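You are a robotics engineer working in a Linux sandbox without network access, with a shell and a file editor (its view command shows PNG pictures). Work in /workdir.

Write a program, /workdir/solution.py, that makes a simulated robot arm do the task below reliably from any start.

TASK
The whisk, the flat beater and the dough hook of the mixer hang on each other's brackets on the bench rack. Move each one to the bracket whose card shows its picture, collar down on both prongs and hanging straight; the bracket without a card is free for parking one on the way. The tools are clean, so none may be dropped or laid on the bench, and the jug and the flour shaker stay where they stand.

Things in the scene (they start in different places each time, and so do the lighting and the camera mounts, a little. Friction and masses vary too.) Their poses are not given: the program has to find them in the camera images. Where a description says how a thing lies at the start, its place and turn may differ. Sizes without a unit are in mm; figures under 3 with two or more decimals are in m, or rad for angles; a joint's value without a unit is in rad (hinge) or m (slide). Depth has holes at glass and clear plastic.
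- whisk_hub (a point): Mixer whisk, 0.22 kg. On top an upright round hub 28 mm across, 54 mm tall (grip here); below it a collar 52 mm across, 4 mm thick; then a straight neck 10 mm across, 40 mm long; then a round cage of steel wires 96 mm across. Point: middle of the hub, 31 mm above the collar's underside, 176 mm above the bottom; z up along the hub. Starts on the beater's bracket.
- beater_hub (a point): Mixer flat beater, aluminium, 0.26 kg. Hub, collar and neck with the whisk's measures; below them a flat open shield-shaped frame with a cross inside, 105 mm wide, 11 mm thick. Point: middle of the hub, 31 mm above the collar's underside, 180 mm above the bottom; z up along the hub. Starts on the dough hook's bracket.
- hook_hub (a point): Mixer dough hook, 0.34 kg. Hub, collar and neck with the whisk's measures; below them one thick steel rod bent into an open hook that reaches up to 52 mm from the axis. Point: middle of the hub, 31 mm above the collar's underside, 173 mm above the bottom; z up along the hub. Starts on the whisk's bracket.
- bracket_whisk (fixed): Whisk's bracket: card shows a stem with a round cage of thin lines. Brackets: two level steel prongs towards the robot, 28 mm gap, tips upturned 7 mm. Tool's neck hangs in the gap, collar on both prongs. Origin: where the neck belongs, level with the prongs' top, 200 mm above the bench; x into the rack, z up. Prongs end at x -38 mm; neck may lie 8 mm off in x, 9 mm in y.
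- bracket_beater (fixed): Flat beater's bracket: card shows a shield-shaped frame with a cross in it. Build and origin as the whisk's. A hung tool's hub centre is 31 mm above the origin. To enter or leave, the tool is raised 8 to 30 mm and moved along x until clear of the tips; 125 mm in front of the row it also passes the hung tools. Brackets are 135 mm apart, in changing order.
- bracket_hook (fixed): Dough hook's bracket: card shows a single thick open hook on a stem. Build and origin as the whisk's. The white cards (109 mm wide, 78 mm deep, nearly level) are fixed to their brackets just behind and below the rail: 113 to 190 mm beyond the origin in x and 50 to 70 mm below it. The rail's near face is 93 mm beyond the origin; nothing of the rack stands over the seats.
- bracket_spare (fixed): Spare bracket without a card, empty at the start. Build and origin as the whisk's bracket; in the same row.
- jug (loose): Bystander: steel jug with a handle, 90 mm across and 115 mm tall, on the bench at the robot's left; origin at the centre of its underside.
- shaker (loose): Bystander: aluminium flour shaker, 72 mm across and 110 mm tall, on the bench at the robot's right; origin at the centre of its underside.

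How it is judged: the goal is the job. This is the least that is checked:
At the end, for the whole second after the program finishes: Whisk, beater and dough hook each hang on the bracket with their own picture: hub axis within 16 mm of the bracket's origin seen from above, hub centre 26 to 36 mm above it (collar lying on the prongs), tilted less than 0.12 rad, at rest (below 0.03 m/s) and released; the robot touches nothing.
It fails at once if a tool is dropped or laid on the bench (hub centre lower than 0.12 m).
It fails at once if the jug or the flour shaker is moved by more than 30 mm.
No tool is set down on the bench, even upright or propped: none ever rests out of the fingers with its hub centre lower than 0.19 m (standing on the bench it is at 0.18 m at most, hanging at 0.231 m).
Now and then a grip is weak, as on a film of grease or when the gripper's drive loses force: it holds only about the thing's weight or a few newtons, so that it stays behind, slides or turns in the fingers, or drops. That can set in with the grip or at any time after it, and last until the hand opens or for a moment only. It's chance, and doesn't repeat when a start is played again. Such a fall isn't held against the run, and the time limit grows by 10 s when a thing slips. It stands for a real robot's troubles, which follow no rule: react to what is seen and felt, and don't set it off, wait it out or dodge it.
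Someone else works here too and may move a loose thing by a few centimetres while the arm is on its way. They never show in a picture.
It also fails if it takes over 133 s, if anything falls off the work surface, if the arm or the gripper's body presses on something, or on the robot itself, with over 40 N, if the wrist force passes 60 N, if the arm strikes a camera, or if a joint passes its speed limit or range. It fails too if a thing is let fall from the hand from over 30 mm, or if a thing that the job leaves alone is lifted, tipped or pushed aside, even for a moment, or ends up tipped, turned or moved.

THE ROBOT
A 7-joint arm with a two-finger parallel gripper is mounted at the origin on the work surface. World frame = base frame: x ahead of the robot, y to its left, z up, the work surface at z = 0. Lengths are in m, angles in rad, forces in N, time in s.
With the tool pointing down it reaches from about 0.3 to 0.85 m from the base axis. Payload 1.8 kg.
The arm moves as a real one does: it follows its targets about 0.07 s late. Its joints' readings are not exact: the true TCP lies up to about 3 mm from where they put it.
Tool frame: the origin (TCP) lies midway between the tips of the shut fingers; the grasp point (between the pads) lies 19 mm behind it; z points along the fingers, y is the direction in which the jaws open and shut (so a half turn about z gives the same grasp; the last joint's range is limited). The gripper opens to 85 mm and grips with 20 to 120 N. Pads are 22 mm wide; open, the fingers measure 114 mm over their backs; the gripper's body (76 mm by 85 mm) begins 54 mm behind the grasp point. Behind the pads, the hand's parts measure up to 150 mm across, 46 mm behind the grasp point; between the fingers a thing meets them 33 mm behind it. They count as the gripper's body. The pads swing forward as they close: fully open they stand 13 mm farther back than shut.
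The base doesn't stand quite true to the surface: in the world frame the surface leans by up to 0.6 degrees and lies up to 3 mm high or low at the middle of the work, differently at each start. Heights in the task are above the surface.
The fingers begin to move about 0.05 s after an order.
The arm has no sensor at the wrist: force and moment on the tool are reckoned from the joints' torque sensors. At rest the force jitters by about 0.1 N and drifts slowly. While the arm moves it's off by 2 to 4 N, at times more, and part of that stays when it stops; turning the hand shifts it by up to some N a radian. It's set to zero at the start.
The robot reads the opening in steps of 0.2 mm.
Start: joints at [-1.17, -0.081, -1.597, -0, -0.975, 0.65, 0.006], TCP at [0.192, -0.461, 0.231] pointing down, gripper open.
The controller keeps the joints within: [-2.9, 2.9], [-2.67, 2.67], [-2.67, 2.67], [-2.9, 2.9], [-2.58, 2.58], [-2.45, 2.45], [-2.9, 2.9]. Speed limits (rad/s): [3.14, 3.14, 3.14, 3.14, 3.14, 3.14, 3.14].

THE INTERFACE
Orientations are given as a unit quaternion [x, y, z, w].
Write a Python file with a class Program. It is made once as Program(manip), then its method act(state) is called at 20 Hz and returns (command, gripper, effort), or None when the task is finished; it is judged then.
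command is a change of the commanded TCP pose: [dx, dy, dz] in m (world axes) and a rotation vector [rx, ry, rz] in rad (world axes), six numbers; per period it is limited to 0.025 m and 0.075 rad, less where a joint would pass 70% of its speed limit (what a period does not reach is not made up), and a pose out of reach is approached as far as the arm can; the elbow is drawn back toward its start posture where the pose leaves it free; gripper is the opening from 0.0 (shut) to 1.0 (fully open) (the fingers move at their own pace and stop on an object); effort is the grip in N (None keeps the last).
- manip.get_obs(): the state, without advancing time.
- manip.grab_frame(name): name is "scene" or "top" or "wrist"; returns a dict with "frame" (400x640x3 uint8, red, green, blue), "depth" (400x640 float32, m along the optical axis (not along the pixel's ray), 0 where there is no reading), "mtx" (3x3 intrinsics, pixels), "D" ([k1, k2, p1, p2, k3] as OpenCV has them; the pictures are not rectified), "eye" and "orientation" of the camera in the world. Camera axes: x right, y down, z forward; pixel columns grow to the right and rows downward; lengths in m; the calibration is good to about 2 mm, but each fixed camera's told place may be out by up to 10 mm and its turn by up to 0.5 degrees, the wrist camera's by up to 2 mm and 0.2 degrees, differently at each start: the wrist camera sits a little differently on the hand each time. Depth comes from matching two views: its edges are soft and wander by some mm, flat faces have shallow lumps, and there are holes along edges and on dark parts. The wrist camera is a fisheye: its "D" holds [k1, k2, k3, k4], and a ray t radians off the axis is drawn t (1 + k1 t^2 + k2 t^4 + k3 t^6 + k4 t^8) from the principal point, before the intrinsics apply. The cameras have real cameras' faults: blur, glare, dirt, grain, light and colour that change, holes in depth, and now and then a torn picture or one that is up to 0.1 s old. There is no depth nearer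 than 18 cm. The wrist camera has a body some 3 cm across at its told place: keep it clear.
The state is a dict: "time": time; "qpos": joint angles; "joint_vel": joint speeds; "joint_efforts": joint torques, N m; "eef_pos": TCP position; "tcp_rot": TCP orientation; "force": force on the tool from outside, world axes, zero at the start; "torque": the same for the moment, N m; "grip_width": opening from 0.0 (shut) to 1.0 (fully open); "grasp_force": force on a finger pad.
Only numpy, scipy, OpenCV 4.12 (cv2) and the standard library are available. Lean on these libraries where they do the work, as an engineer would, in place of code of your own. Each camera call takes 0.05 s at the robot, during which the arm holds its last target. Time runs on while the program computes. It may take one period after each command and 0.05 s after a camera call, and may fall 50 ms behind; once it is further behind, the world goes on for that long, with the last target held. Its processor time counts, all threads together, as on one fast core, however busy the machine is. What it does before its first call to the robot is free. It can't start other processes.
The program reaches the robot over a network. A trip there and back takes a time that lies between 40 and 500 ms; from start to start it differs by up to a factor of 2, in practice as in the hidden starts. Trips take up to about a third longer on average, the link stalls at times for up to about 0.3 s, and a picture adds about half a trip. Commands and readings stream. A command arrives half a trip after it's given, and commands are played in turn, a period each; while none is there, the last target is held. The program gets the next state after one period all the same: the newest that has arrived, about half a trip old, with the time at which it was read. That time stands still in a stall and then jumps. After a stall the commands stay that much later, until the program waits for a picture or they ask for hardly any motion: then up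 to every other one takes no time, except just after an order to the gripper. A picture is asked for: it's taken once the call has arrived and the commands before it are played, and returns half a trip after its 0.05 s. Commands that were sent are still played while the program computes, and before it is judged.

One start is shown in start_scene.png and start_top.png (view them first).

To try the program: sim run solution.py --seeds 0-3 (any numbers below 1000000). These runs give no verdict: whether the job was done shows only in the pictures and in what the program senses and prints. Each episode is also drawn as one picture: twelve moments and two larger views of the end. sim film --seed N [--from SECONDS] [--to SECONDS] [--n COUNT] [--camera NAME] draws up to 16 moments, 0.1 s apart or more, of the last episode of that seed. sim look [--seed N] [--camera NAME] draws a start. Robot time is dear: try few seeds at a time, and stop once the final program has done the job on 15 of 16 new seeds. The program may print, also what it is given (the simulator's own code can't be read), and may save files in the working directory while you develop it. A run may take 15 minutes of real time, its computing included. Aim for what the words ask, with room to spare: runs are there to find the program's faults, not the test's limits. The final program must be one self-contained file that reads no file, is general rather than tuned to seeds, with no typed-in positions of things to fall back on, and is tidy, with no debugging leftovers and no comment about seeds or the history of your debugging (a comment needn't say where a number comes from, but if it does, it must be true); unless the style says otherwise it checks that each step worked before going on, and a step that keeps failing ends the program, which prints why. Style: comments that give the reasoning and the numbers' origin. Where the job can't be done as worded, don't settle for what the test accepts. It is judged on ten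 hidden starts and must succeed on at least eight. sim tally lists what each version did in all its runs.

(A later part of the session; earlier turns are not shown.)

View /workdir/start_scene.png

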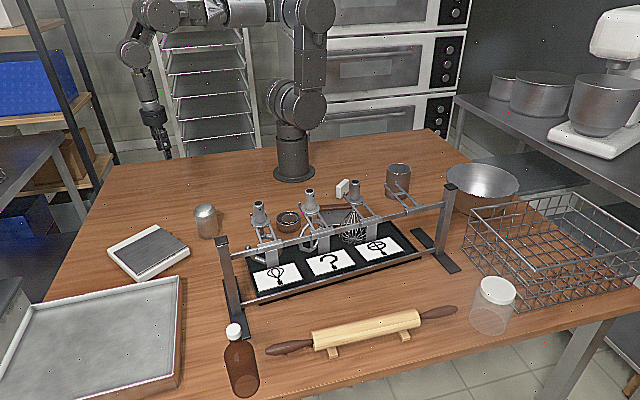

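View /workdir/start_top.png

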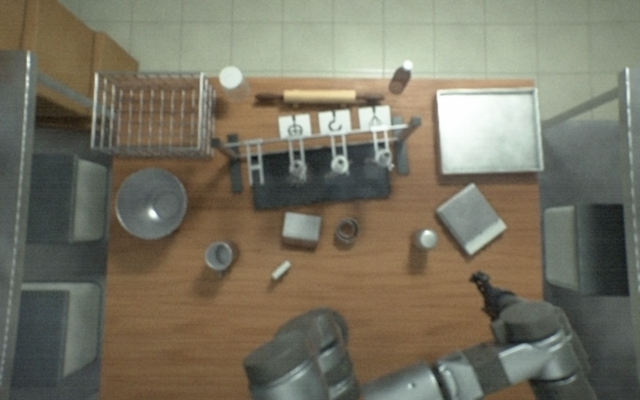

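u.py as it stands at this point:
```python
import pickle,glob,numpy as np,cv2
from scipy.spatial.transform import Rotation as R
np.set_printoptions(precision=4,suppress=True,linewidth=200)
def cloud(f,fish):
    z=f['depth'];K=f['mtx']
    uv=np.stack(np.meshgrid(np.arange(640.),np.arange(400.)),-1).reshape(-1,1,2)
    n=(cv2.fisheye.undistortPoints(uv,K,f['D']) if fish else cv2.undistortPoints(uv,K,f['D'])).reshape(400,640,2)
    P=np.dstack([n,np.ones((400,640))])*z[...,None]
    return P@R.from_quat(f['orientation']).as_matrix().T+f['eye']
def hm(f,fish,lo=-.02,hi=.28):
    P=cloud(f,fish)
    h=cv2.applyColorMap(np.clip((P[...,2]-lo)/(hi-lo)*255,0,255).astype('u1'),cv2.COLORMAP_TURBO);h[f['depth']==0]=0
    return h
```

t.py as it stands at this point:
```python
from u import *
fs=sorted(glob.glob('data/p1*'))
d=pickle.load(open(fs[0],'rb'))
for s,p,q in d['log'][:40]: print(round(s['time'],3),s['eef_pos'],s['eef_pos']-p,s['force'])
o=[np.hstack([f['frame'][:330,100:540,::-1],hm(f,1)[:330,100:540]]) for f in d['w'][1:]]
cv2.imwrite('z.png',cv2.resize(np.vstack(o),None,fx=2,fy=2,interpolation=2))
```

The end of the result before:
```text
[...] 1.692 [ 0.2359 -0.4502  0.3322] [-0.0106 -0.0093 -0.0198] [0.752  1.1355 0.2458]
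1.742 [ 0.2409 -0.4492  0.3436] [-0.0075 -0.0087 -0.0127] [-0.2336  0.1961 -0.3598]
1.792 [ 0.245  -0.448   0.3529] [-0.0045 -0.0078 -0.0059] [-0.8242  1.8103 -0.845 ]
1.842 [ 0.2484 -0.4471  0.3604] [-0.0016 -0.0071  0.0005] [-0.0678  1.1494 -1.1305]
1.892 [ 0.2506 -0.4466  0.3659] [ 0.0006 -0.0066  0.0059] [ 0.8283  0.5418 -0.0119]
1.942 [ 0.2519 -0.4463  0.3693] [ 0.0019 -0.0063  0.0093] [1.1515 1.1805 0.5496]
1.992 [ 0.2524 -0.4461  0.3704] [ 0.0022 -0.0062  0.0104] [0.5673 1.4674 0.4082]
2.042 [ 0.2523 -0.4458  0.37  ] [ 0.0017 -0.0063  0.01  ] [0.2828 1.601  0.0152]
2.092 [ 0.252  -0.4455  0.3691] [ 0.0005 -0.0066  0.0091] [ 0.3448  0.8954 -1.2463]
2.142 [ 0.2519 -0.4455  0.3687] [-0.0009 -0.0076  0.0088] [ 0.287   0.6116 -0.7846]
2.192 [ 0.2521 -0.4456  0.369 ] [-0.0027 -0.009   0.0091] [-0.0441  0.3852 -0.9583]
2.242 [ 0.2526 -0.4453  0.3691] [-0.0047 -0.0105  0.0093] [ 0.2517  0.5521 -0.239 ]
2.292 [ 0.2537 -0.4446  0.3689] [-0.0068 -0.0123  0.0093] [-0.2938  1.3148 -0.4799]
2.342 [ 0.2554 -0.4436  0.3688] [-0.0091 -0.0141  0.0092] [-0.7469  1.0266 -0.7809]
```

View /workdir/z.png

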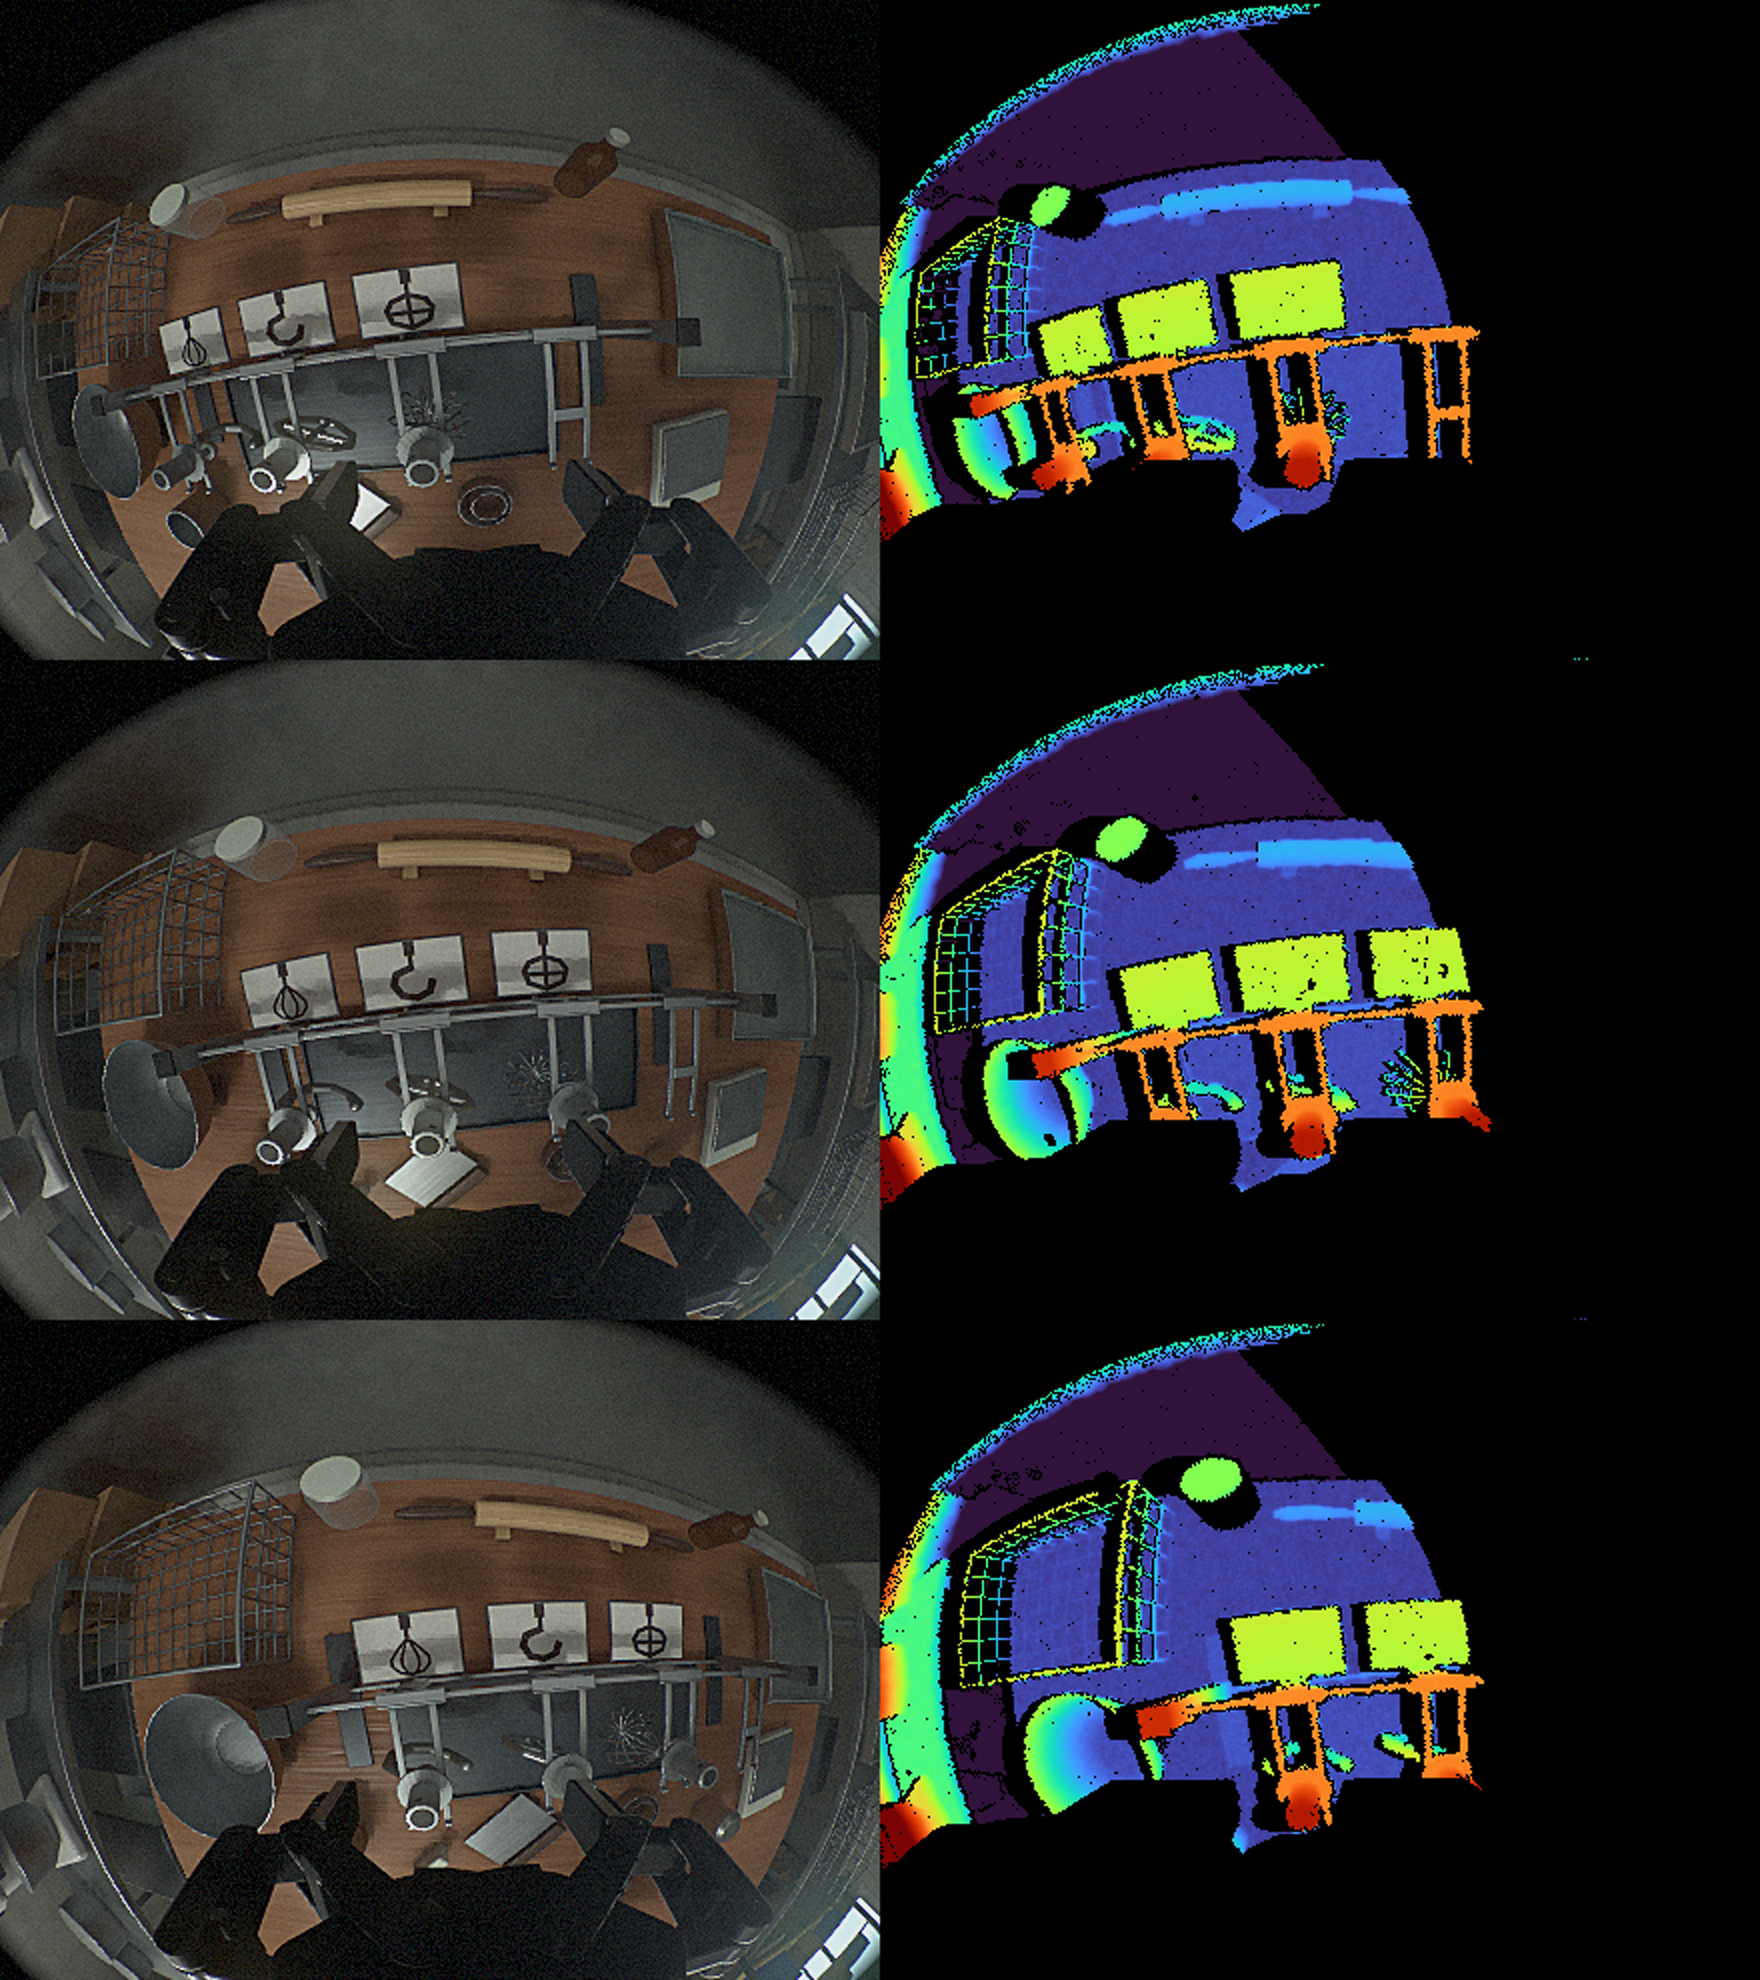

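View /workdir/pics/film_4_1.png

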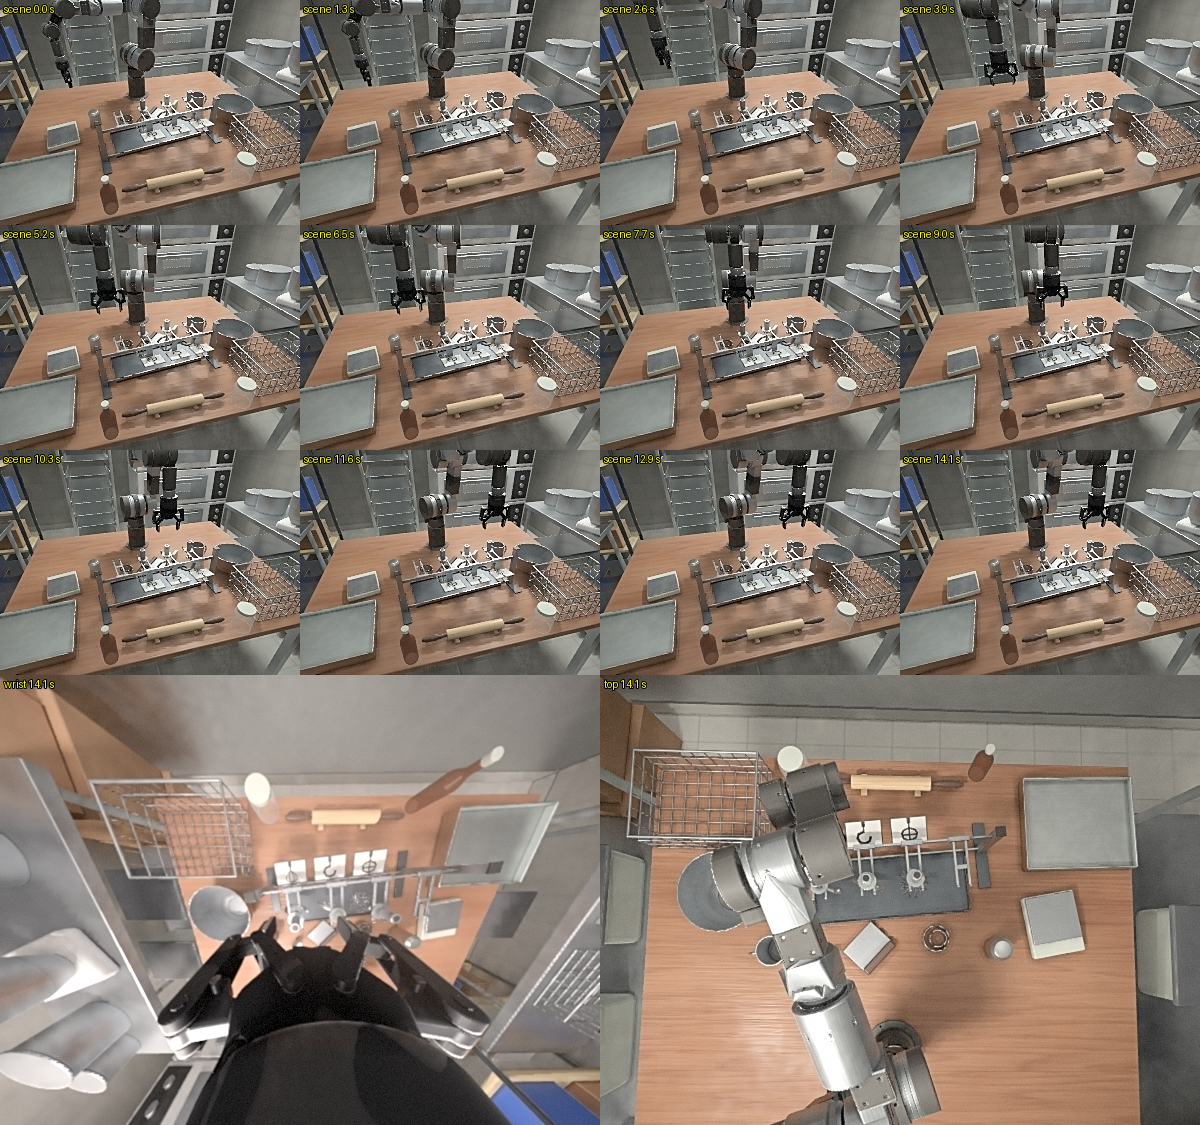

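```bash
cd /workdir; cat > t.py <<'E'
from u import *
fs=sorted(glob.glob('data/p1*'))
o=[]
for fn in fs:
    d=pickle.load(open(fn,'rb'))
    im=np.zeros((600,1500,3),'u1')
    for f in d['w']:
        P=cloud(f,1)[(f['depth']>0)]
        P=P[(P[:,2]>.12)&(P[:,2]<.3)&(np.abs(P[:,1]-f['eye'][1])<.13)]
        P=P[np.argsort(P[:,2])]
        r=((.83-P[:,0])*2000).astype(int);c=((.375-P[:,1])*2000).astype(int);k=(r>=0)&(r<599)&(c>=0)&(c<1499)
        col=cv2.applyColorMap(np.clip((P[k,2]-.12)/.15*255,0,255).astype('u1')[:,None],cv2.COLORMAP_TURBO)[:,0]
        for a in(0,1):
          for b in (0,1): im[r[k]+a,c[k]+b]=col
    o.append(im)
    T=R.from_quat(f['st']['tcp_rot']);print(T.inv().apply(f['eye']-f['st']['eef_pos']),(T.inv()*R.from_quat(f['orientation'])).as_euler('zyx',degrees=True))
cv2.imwrite('z.png',np.vstack(o))
E
python3 t.py
```

View /workdir/z.png

```text
[ 0.0662 -0.0107 -0.1441] [ 89.993  -15.3195  -0.0082]
[ 0.0661 -0.0108 -0.144 ] [ 89.9839 -15.3347  -0.0103]
[ 0.0662 -0.0108 -0.144 ] [ 89.9904 -15.3321  -0.0088]
```

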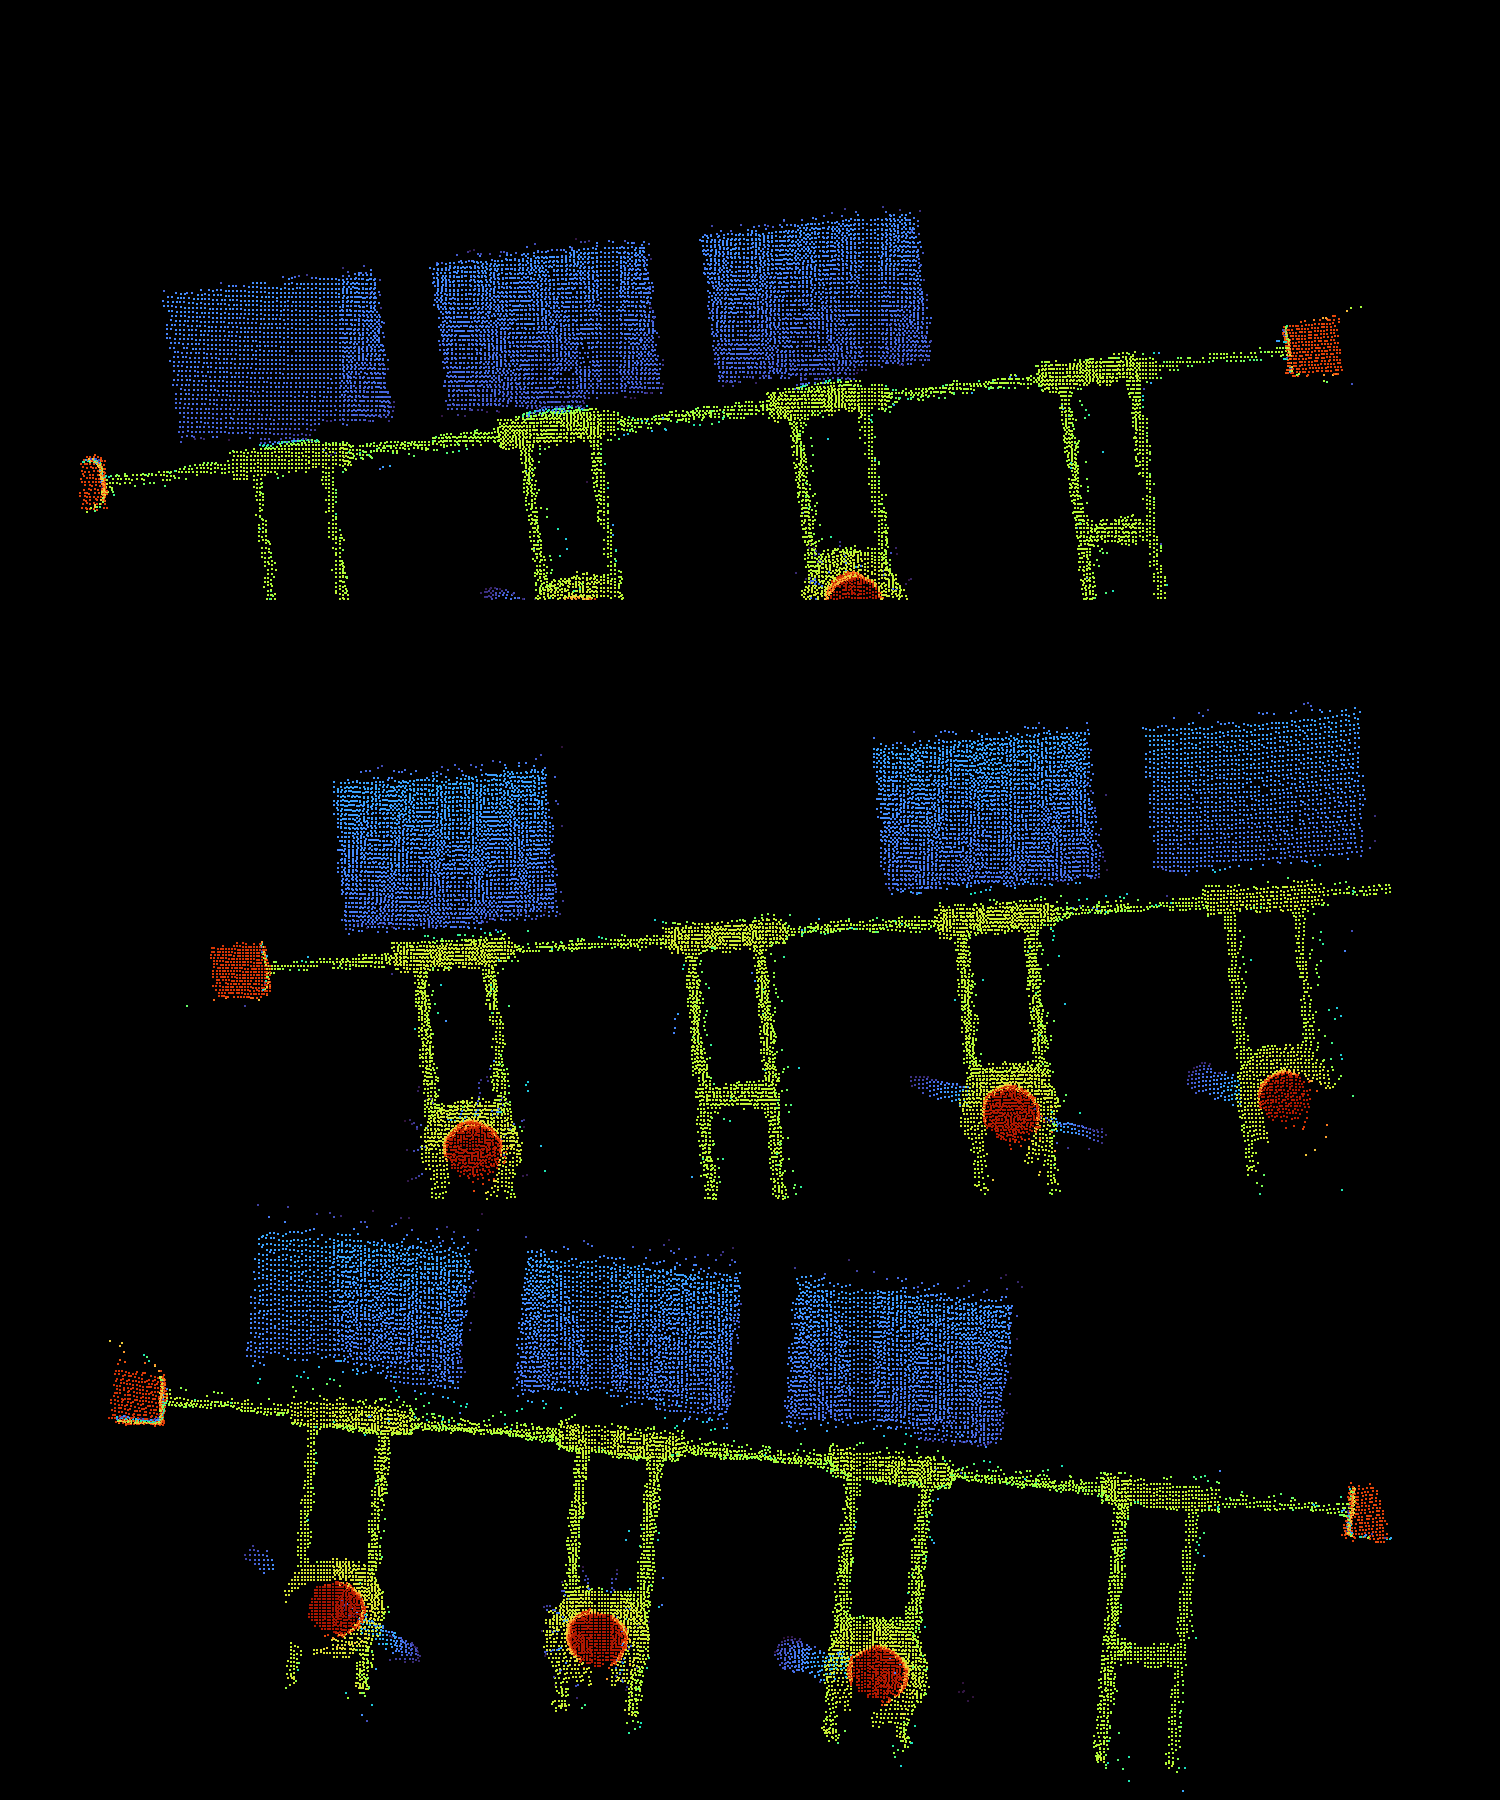

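```bash
cd /workdir; cat > per.py <<'E'
import cv2
import numpy as np
from scipy.optimize import least_squares, linear_sum_assignment
from scipy.spatial.transform import Rotation

PITCH=0.135
SLOT_Y=(np.arange(4)-1.5)*PITCH
class View:
    _rays={}
    def __init__(self,name,shot):
        self.fisheye=name=='wrist'
        self.rgb,self.depth=shot['frame'],shot['depth']
        self.K,self.D=np.asarray(shot['mtx'],float),np.asarray(shot['D'],float)
        self.eye=np.asarray(shot['eye'],float)
        self.R=Rotation.from_quat(shot['orientation']).as_matrix()
        if name not in self._rays:
            h,w=self.depth.shape
            uv=np.stack(np.meshgrid(np.arange(w),np.arange(h)),-1).reshape(-1,1,2).astype(np.float32)
            xy=(cv2.fisheye if self.fisheye else cv2).undistortPoints(uv,self.K,self.D).reshape(h,w,2)
            self._rays[name]=np.dstack([xy,np.ones((h,w),np.float32)])
        self.rays=self._rays[name]
    def points(self,max_slope=1.2):
        ok=(self.depth>0)&(np.abs(self.rays[...,:2]).max(-1)<max_slope)
        return (self.rays[ok]*self.depth[ok,None])@self.R.T+self.eye
    def sample(self,pts):
        c=((pts.reshape(-1,3)-self.eye)@self.R).reshape(-1,1,3)
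        z=np.zeros(3)
        uv=(cv2.fisheye if self.fisheye else cv2).projectPoints(c,z,z,self.K,self.D)[0].reshape(*pts.shape[:2],2).astype(np.float32)
        return cv2.remap(self.rgb,uv,None,cv2.INTER_LINEAR)
class Rack:
    def __init__(s,x,y,z,yaw,roll=0.):
        s.o=np.array([x,y,z]);s.yaw=yaw;s.R=Rotation.from_euler('xz',[roll,yaw]).as_matrix()
    def world(s,p): return np.asarray(p)@s.R.T+s.o
    def local(s,p): return (np.asarray(p)-s.o)@s.R
def coarse(views):
    cell=.004;x0,y0=.25,-.65
    P=np.vstack([v.points() for v in views]);P=P[(P[:,2]>.175)&(P[:,2]<.275)]
    g=(np.histogram2d(P[:,0],P[:,1],bins=(190,325),range=[[x0,x0+190*cell],[y0,y0+325*cell]])[0]>0).astype(np.float32)
    g=cv2.GaussianBlur(g,(0,0),1.5)
    segs=[[(.1,-.3),(.1,.3)]]+[[(-.038,y+d),(.1,y+d)] for y in SLOT_Y for d in(-.017,.017)]
    best=(-1,)
    for yaw in np.radians(np.arange(-30,30.1,1.5)):
        t=np.zeros((130,180),np.float32)
        r=Rotation.from_euler('z',yaw).as_matrix()[:2,:2]
        q=(np.array(segs)@r.T/cell+[55,90])[...,::-1]
        cv2.polylines(t,list(np.round(q).astype(np.int32)),False,1,2)
        t=cv2.GaussianBlur(t,(0,0),1.5)
        _,sc,_,(j,i)=cv2.minMaxLoc(cv2.matchTemplate(g,t,cv2.TM_CCORR)/np.linalg.norm(t)**2)
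        if sc>best[0]: best=(sc,x0+(i+55.5)*cell,y0+(j+90.5)*cell,yaw)
    return Rack(best[1],best[2],.2,best[3]),best[0]
def fine(rack,views):
    W=np.vstack([v.points(.8) for v in views])
    for gate in(.02,.008,.005):
        L=rack.local(W)
        dy=(L[:,1]%PITCH)-PITCH/2
        lvl=(np.abs(L[:,2])<gate+.003)&(np.abs(L[:,1])<2*PITCH)
        pr=W[lvl&(L[:,0]>.04)&(L[:,0]<.08)&(np.abs(dy)<.02+gate)]
        ra=W[lvl&(np.abs(L[:,0]-.1)<gate+.004)&(np.abs(dy)>.04)]
        def res(p):
            r=Rack(*p);a=r.local(pr);b=r.local(ra)
            return np.r_[np.abs(a[:,1]%PITCH-PITCH/2)-.017,a[:,2],b[:,0]-.1]
        s=least_squares(res,[*rack.o,rack.yaw,0],loss='soft_l1',f_scale=.002,x_scale=[1,1,1,4,4])
        rack=Rack(*s.x)
    return rack,s.x,len(pr),len(ra),np.median(np.abs(s.fun))
E
cat > t.py <<'E'
from u import *
from per import *
import time
o=[];oo=[]
for fn in sorted(glob.glob('data/p1*')):
    d=pickle.load(open(fn,'rb'))
    t=time.time();r,sc=coarse([View(c,d[c]) for c in('top','scene')]);print(r.o,r.yaw,sc,time.time()-t)
    V=[View('wrist',f) for f in d['w']]
    t=time.time();r,*x=fine(r,V);print(x,time.time()-t)
    L=r.local(np.vstack([v.points(.6) for v in V]));L[:,1]=L[:,1]%PITCH-PITCH/2
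    c=L[(L[:,0]>.125)&(L[:,0]<.18)&(abs(L[:,1])<.04)&(abs(L[:,2]+.06)<.02)];print('card',np.polyfit(c[:,0]-.15,c[:,2],1))
    c=L[(np.hypot(L[:,0],L[:,1])<.02)&(L[:,2]>.05)&(L[:,2]<.08)];print('hub',np.median(c,0),np.percentile(c[:,2],[10,50,90]))
    im=np.zeros((700,600,3),'u1');k=(abs(L[:,2]-.0)<.012)&(L[:,0]>-.05)&(L[:,0]<.12)
    im[((.125-L[k,0])*4000).astype(int),((.075-L[k,1])*4000).astype(int)]=cv2.applyColorMap(((L[k,2]+.012)/.024*255).astype('u1')[:,None],cv2.COLORMAP_TURBO)[:,0]
    im[::40,:20]=255;im[500,:]=100;im[:,300]=100
    oo.append(cv2.dilate(im,np.ones((2,2))))
    row=[]
    for y in SLOT_Y[::-1]:
        X,Y=np.meshgrid(np.arange(.2,.1,-.001),np.arange(.06,-.06,-.001),indexing='ij')
        v=min(V,key=lambda v:abs(r.local(v.eye)[1]-y))
        row.append(v.sample(r.world(np.dstack([X,Y+y,-.059+(X-.15)*.1]))))
    o.append(np.hstack(row))
a=cv2.resize(np.vstack(o)[...,::-1],(1800,1125))
cv2.imwrite('z.png',np.vstack([a,np.hstack(oo)]))
E
python3 t.py
```

View /workdir/z.png

```text
[0.528 0.02  0.2  ] 0.10471975511965978 0.9237351417541504 0.7503223419189453
[array([ 0.523 ,  0.0168,  0.1997,  0.1087, -0.0009]), 1157, 523, np.float64(0.0011399804970296107)] 0.15015029907226562
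card [ 0.146  -0.0578]
hub [ 0.005  -0.0016  0.0591] [0.0544 0.0591 0.0607]
[ 0.568 -0.064  0.2  ] 0.07853981633974483 0.9175705909729004 0.5551605224609375
[array([ 0.5673, -0.0622,  0.2019,  0.0707,  0.0011]), 1152, 525, np.float64(0.0011673069473816938)] 0.12238907814025879
card [ 0.1678 -0.0559]
hub [ 0.0027 -0.001   0.058 ] [0.0545 0.058  0.0593]
[0.604 0.012 0.2  ] -0.10471975511965978 0.962080180644989 0.6058826446533203
[array([ 0.6027,  0.0069,  0.2018, -0.0948,  0.0072]), 1124, 689, np.float64(0.001119482312891898)] 0.12403130531311035
card [ 0.152 -0.057]
hub [0.0014 0.0001 0.0582] [0.055  0.0582 0.0596]
```

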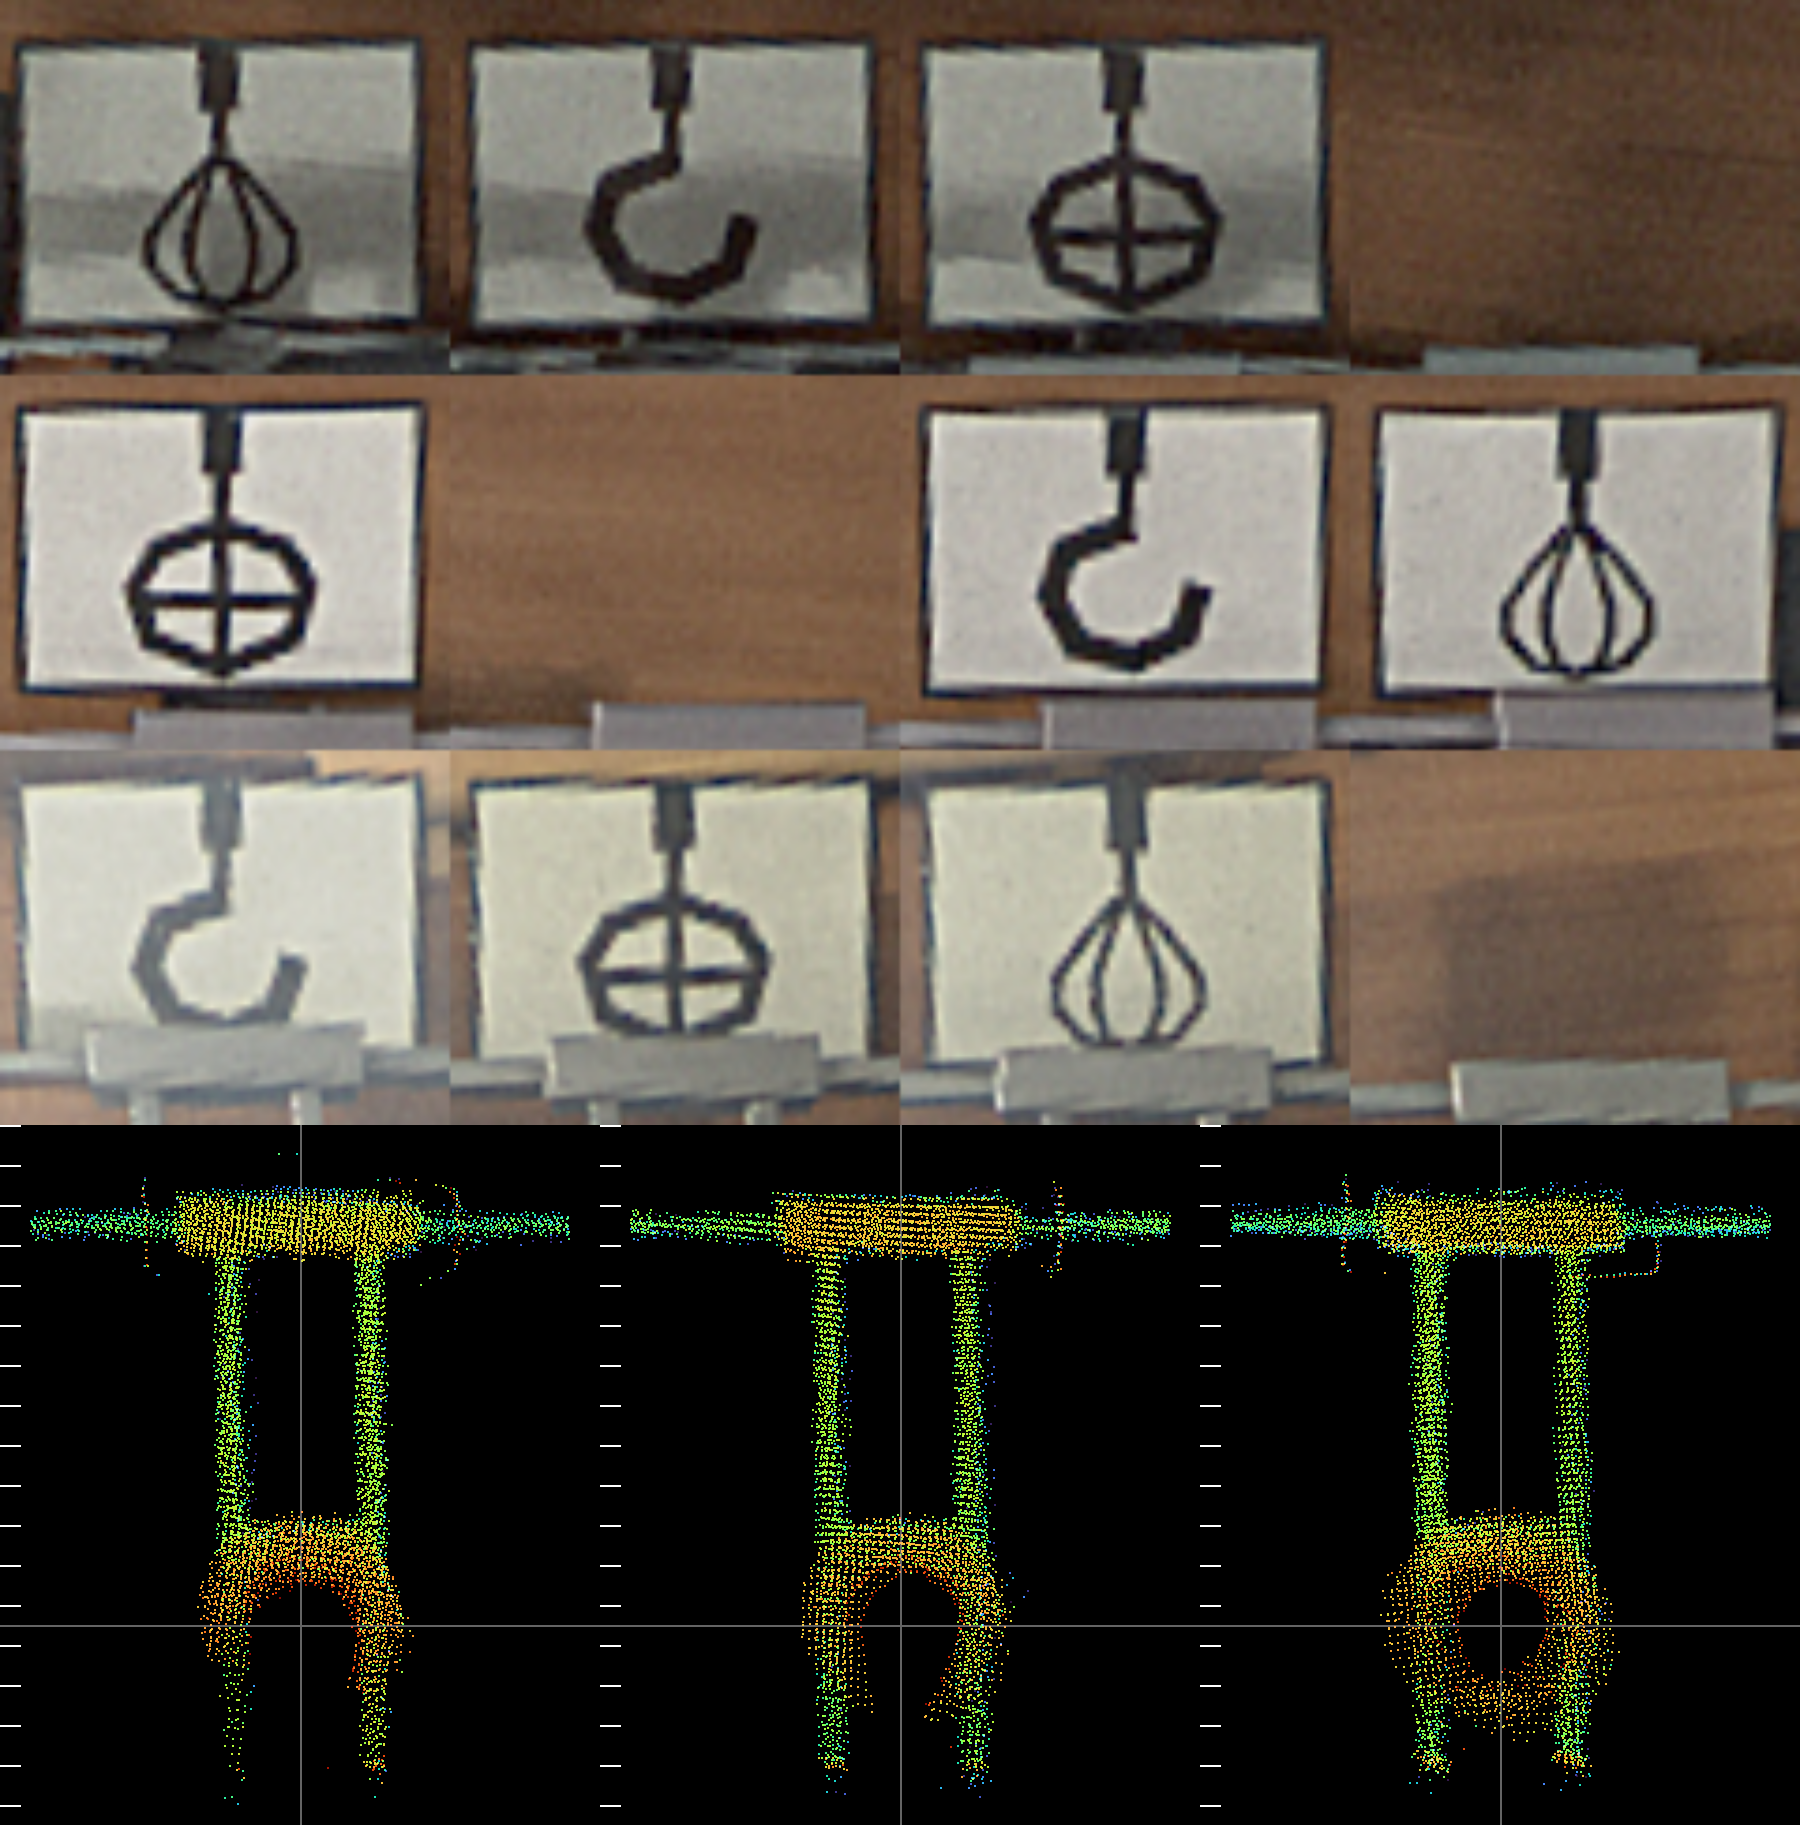

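```bash
cd /workdir; cat per.py > probe2.py; cat >> probe2.py <<'E'
import pickle,time
R=Rotation
def hub(rack,v,i):
    L=rack.local(v.points(.8))-[0,SLOT_Y[i],0]
    c=L[(np.abs(L[:,0])<.06)&(np.abs(L[:,1])<.04)&(L[:,2]>.045)&(L[:,2]<.08)]
    if len(c)<40: return None
    top=np.median(c[:,2]); c=c[np.abs(c[:,2]-top)<.004]
    return np.r_[np.percentile(c[:,:2],[3,97],axis=0).mean(0),top]+[0,SLOT_Y[i],0]
class Program:
    def __init__(s, m): s.m=m; s.g=None; s.grip=1.; s.f=open('data/p2_%d.pkl'%int(time.time()*1000),'wb'); print(s.f.name)
    def rec(s,*a): pickle.dump(a,s.f); s.f.flush()
    def act(s, st):
        s.st=st
        if s.g is None:
            s.p=st['eef_pos'].copy(); s.R=R.from_quat(st['tcp_rot']); s.g=s.run()
        s.rec('st',dict(st),s.p.copy())
        c=next(s.g,None)
        if c is None: return None
        return c,s.grip,60
    def wait(s,n):
        for i in range(n): yield np.zeros(6)
    def move(s,p,T,R1=None):
        R1=R1 or s.R
        dp=np.array(p)-s.p; dr=(R1*s.R.inv()).as_rotvec(); n=int(T*20)
        u=np.linspace(0,1,n+1); u=np.diff(u**3*(10-15*u+6*u*u))
        for k in u:
            s.p=s.p+dp*k; s.R=R.from_rotvec(dr*k)*s.R
            yield np.r_[dp*k,dr*k]
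    def look(s,tag,c='wrist'):
        f=s.m.grab_frame(c); s.rec('im',tag,c,f,s.m.get_obs()); return View(c,f)
    def show(s,t): print(t,round(s.st['time'],2),((s.st['eef_pos']-s.p)*1000).round(1),s.st['force'].round(1),round(s.st['grip_width']*85,1),round(s.st['grasp_force'],1))
    def run(s):
        r,sc=coarse([s.look('0',c) for c in('top','scene')])
        dn=lambda r:R.from_matrix(r.R)*R.from_euler('x',np.pi)
        yield from s.move(s.p+[.03,0,.13],.8)
        yield from s.move(r.world([0.02,-PITCH,.15]),2,dn(r))
        yield from s.wait(14)
        V=[s.look('s0')]
        s.p=s.st['eef_pos'].copy(); s.R=R.from_quat(s.st['tcp_rot'])
        yield from s.move(r.world([0.02,PITCH,.15]),1.3,dn(r)); yield from s.wait(8)
        V.append(s.look('s1'))
        r,*x=fine(r,V);print(x); s.rec('rack',x[0])
        L=r.local(np.vstack([v.points() for v in V]))
        n=[((abs(L[:,0]-.155)<.03)&(abs(L[:,1]-y)<.04)&(abs(L[:,2]+.057)<.012)).sum() for y in SLOT_Y];print(n)
        e=int(np.argmin(n))
        for i in [k for k in range(4) if k!=e]:
            yield from s.move(r.world([-.02,SLOT_Y[i],.13]),1.5,dn(r)); yield from s.wait(10)
            h=hub(r,s.look('hub'),i);print('hub',h-[0,SLOT_Y[i],0])
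            g=h+[0,0,-.044]
            yield from s.move(r.world(g+[0,0,.06]),.6)
            yield from s.move(r.world(g),.9); yield from s.wait(8); s.show('pre')
            s.look('pre')
            s.grip=0; yield from s.wait(24); s.show('closed'); s.look('closed'); s.look('closed','scene')
            yield from s.move(r.world(g+[0,0,.018]),.6); yield from s.wait(8); s.show('lift'); s.look('lift'); s.look('lift','scene')
            z=g[2]+.018
            yield from s.move(r.world([-.125,SLOT_Y[i],z]),1.1)
            yield from s.move(r.world([-.125,SLOT_Y[i],z+.065]),.7)
            yield from s.move(r.world([-.125,SLOT_Y[e],z+.065]),1.5)
            yield from s.move(r.world([-.125,SLOT_Y[e],z]),.7); yield from s.wait(8); s.show('lane'); s.look('lane')
            yield from s.move(r.world([0,SLOT_Y[e],z]),1.4); yield from s.wait(8); s.show('in'); s.look('in')
            yield from s.move(r.world([0,SLOT_Y[e],g[2]+.003]),.7); yield from s.wait(8); s.show('3')
            F=s.st['force'][2]
            for k in range(6):
                yield from s.move(s.p-[0,0,.001],.1); yield from s.wait(10); s.show(str(2-k))
                if s.st['force'][2]-F>12: break
            s.look('down')
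            s.grip=1; yield from s.wait(20); s.show('open')
            yield from s.move(r.world([0,SLOT_Y[e],.13]),1); yield from s.wait(8)
            print('placed',hub(r,s.look('placed'),e)-[0,SLOT_Y[e],0])
            e=i
E
sim run probe2.py --seeds 4-5
```

```text
seed 4: ran (70.73 s, 0.42 s of it while the program computed)
  peaks (forces smoothed over 0.04 s; joint_speed as a share of its limit): {'wrist_N': 9.93, 'joint_speed': 0.28}
  printed:
    data/p2_1799215379704.pkl
    [array([ 0.66460803, -0.02927657,  0.20149827, -0.09697999, -0.00240787]), 621, 262, np.float64(0.0011151444338038962)]
    [np.int64(998), np.int64(0), np.int64(1756), np.int64(1476)]
    hub [-0.00233203 -0.00051261  0.05940303]
    pre 10.31 [-0.1  0.1 -0.5] [3.  0.1 1.1] 85.0 0.0
    closed 11.68 [-0.9  0.3 -0.6] [ 3.2 -0.2 -1.8] 26.6 59.4
    lift 13.0 [-0.5  0.2 -0.3] [ 3.4 -0.6 -3.9] 26.6 59.3
    lane 17.73 [-0.9  0.  -0.5] [ 4.6  0.5 -2.7] 26.6 59.1
    in 19.7 [-0.6  0.  -0.7] [ 3.3 -0.1 -3.3] 26.6 59.1
    3 20.97 [-0.6  0.   0.7] [ 2.6 -0.5 -2. ] 26.6 59.1
    2 21.57 [-0.9  0.1 -0.5] [ 3.   0.2 -2.1] 26.6 59.1
    1 22.17 [-0.5  0.3  0. ] [ 3.7  0.3 -1.7] 26.6 59.1
    0 22.77 [-0.9  0.3 -0.5] [ 3.6  0.2 -2.4] 26.6 59.2
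    -1 23.37 [-0.6  0.2  0.4] [ 2.5 -0.4  2.2] 26.6 59.5
    -2 23.97 [-0.4  0.2  1.4] [ 1.4 -0.1  7.1] 26.6 60.0
    -3 24.57 [-0.5  0.2  2.3] [ 0.6 -0.2 10.5] 26.6 60.4
    open 25.73 [-0.5  0.2 -0.9] [ 4.1 -0.3  0.3] 85.0 0.0
    placed [0.00143693 0.00066411 0.05910911]
    hub [2.02685913e-03 1.97357323e-05 5.90792463e-02]
    pre 31.36 [-0.3  0.1 -0.2] [ 3.2 -1.2  0.5] 85.0 0.0
    closed 32.73 [-0.9 -0.  -0.5] [ 2.7 -0.5 -3.3] 26.6 59.0
    lift 34.05 [-0.6 -0.1 -0.1] [ 4.3 -0.5 -3. ] 26.6 59.0
    lane 38.77 [-0.5 -0.1 -0.2] [ 3.5  0.5 -2.6] 26.6 59.1
    in 40.74 [-0.5 -0.1 -0.6] [ 3.4 -1.5 -2.1] 26.6 59.1
    3 42.01 [-0.5  0.   1.2] [ 4.1 -1.2 -0.7] 26.6 59.1
    2 42.61 [-0.9  0.1 -0.4] [ 4.3 -1.  -0.6] 26.6 59.1
    1 43.21 [-0.6  0.  -0.2] [ 4.7 -0.6 -1.7] 26.6 59.1
    0 43.81 [-0.8  0.1 -0.4] [ 4.5 -0.1 -1.6] 26.6 59.1
    -1 44.41 [-0.5  0.2  0. ] [ 3.5  0.9 -2.2] 26.6 59.1
    -2 45.01 [-0.3  0.2  0.8] [3.1 1.4 5.2] 26.6 59.8
    -3 45.61 [-0.3  0.2  1.7] [ 1.7  1.5 10.5] 26.6 60.3
    open 46.77 [-0.8  0.3 -1.9] [ 3.1  0.2 -0.4] 85.0 0.0
    placed [0.00071105 0.00032284 0.0589796 ]
    hub [0.0050047  0.00251123 0.05942976]
    pre 52.41 [-0.2 -0.3 -0. ] [ 3.4 -0.8  1.4] 85.0 0.0
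    closed 53.77 [-1.  -0.5 -0.7] [ 3.6  0.1 -2.3] 26.6 59.1
    lift 55.1 [-0.6 -0.4 -0.3] [ 3.5  0.3 -4.1] 26.6 59.1
    lane 59.83 [-1.1 -0.4 -0.5] [ 3.4 -0.6 -2.3] 26.6 59.1
    in 61.79 [-0.6 -0.6 -0.7] [ 3.8 -1.7 -2.6] 26.6 59.1
    3 63.06 [-0.4 -0.5  1.2] [ 2.7 -1.7 -0.7] 26.6 59.1
    2 63.66 [-0.7 -0.6 -0.4] [ 4.2 -0.9 -1.1] 26.6 59.1
    1 64.26 [-0.7 -0.5 -0.1] [ 4.  -1.5 -1.1] 26.6 59.1
    0 64.86 [-0.8 -0.6 -0.5] [ 4.5 -0.6 -1.9] 26.6 59.1
    -1 65.46 [-0.7 -0.6 -0.1] [ 4.2  0.1 -1.9] 26.6 59.2
    -2 66.06 [-0.6 -0.6  0.8] [ 3.1 -0.4  4.5] 26.6 59.7
    -3 66.66 [-0.6 -0.5  1.8] [ 1.6 -0.2 10.1] 26.6 60.2
    open 67.83 [-0.9 -0.4 -1.5] [ 4.1 -1.1  0.3] 85.0 0.0
    placed [ 0.00141001 -0.00015982  0.05919425]
seed 5: ran (70.36 s, 0.38 s of it while the program computed)
  peaks (forces smoothed over 0.04 s; joint_speed as a share of its limit): {'wrist_N': 12.64, 'joint_speed': 0.3}
  printed:
    data/p2_1799215379704.pkl
    [array([ 0.61341559,  0.015111  ,  0.19961826, -0.04967073,  0.00899659]), 600, 261, np.float64(0.0011704552907309262)]
    [np.int64(0), np.int64(965), np.int64(1775), np.int64(1493)]
    hub [-0.00139758  0.00286975  0.05906177]
    pre 10.22 [ 0.3  0.4 -0.2] [-0.3 -2.4 -0. ] 85.0 0.0
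    closed 11.57 [-0.7  0.5 -0.9] [ 0.1 -2.3 -0.5] 26.6 59.3
    lift 12.87 [ 0.   0.4 -0.2] [-1.8 -2.5 -2.6] 26.6 59.0
    lane 17.57 [-0.1 -0.3 -0.3] [-1.  -2.2 -2.8] 26.6 59.1
    in 19.52 [-0.1  0.1 -0.7] [-0.9 -2.9 -2.6] 26.6 59.1
    3 20.78 [0.  0.3 0.1] [-0.5 -3.3 -0.8] 26.6 59.1
    2 21.38 [-0.3  0.4 -0.6] [ 0.5 -3.3 -0.7] 26.6 59.1
    1 21.98 [-0.1  0.3 -0.5] [ 0.4 -2.4 -1.8] 26.6 59.1
    0 22.58 [-0.3  0.4 -0.5] [-0.6 -2.2 -1.5] 26.6 59.1
    -1 23.18 [0.1 0.3 0.2] [-1.4 -1.8  0.4] 26.6 59.4
    -2 23.78 [0.2 0.3 1.2] [-2.4 -1.3  7.6] 26.6 60.0
    -3 24.38 [0.2 0.3 2.2] [-3.5 -1.2 10.6] 26.6 60.3
    open 25.53 [-0.   0.3 -1.2] [-0.5 -2.7 -0.4] 85.0 0.0
    placed [ 1.45256871e-03 -4.42926930e-06  5.90380193e-02]
    hub [ 0.00352913 -0.00172674  0.05894639]
    pre 31.14 [ 0.2 -0.1 -0. ] [-1.3 -2.1 -0.2] 85.0 0.0
    closed 32.49 [-0.3 -0.2 -0.6] [ 0.  -2.7  2.7] 26.6 59.6
    lift 33.8 [-0.1  0.4 -0.3] [-0.8 -3.4 -4.7] 26.6 59.3
    lane 38.5 [-0.4 -0.3 -0.7] [-0.6 -3.4 -2.9] 26.6 59.1
    in 40.46 [-0.4  0.3 -0.7] [-1.9 -2.8 -2.2] 26.6 59.1
    3 41.71 [-0.   0.1  0.1] [-0.2 -2.1 -1.9] 26.6 59.1
    2 42.31 [-0.4  0.4 -0.6] [-0.9 -2.9 -1.8] 26.6 59.1
    1 42.91 [-0.1  0.4 -0.2] [-2.  -2.9 -2.5] 26.6 59.1
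    0 43.51 [-0.1  0.4 -0.5] [-1.5 -2.5 -2.8] 26.6 59.1
    -1 44.11 [-0.1  0.4  0.5] [-2.8 -2.3  3.1] 26.6 59.5
    -2 44.71 [-0.   0.4  1.4] [-3.4 -2.4  9. ] 26.6 60.2
    -3 45.31 [-0.   0.4  2.4] [-4.7 -2.  12.1] 26.6 60.5
    open 46.46 [-0.4  0.4 -1.4] [-0.5 -3.2  0.4] 85.0 0.0
    placed [4.89639369e-04 5.09042061e-05 5.88048819e-02]
    hub [-0.00340286  0.00250816  0.05889512]
    pre 52.07 [0.2 0.3 0. ] [-1.9 -2.   0.7] 85.0 0.0
    closed 53.42 [-0.4 -0.1 -0.8] [-0.8 -2.6  0.8] 26.6 59.6
    lift 54.73 [ 0.1  0.2 -0.2] [-1.5 -2.1 -3.9] 26.6 59.2
    lane 59.52 [-0.4 -0.5 -0.6] [-1.2 -2.1 -2.9] 26.6 59.2
    in 61.47 [-0.4  0.3 -0.7] [-1.7 -2.2 -3.1] 26.6 59.2
    3 62.73 [-0.1  0.1  0. ] [-1.2 -2.4 -1.9] 26.6 59.2
    2 63.33 [-0.3  0.1 -0.5] [-1.5 -2.6 -2.1] 26.6 59.2
    1 63.92 [-0.   0.1 -0.1] [-1.8 -2.6 -2.7] 26.6 59.2
    0 64.53 [-0.4  0.1 -0.6] [-1.7 -2.2 -1.9] 26.6 59.4
    -1 65.12 [0.  0.2 0.2] [-2.3 -1.4  1.5] 26.6 59.6
    -2 65.72 [0.  0.2 1.1] [-3.1 -1.6  7.2] 26.6 59.9
    -3 66.33 [0.1 0.1 2.1] [-4.  -1.3 12.2] 26.6 60.3
    open 67.47 [-0.2  0.1 -1.2] [-0.7 -2.1 -0.2] 85.0 0.0
    placed [ 0.00134191 -0.00026117  0.05880875]
seed 4 drawn, picture: /workdir/pics/film_6_4.png
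seed 5 drawn, picture: /workdir/pics/film_6_5.png
2 run
```

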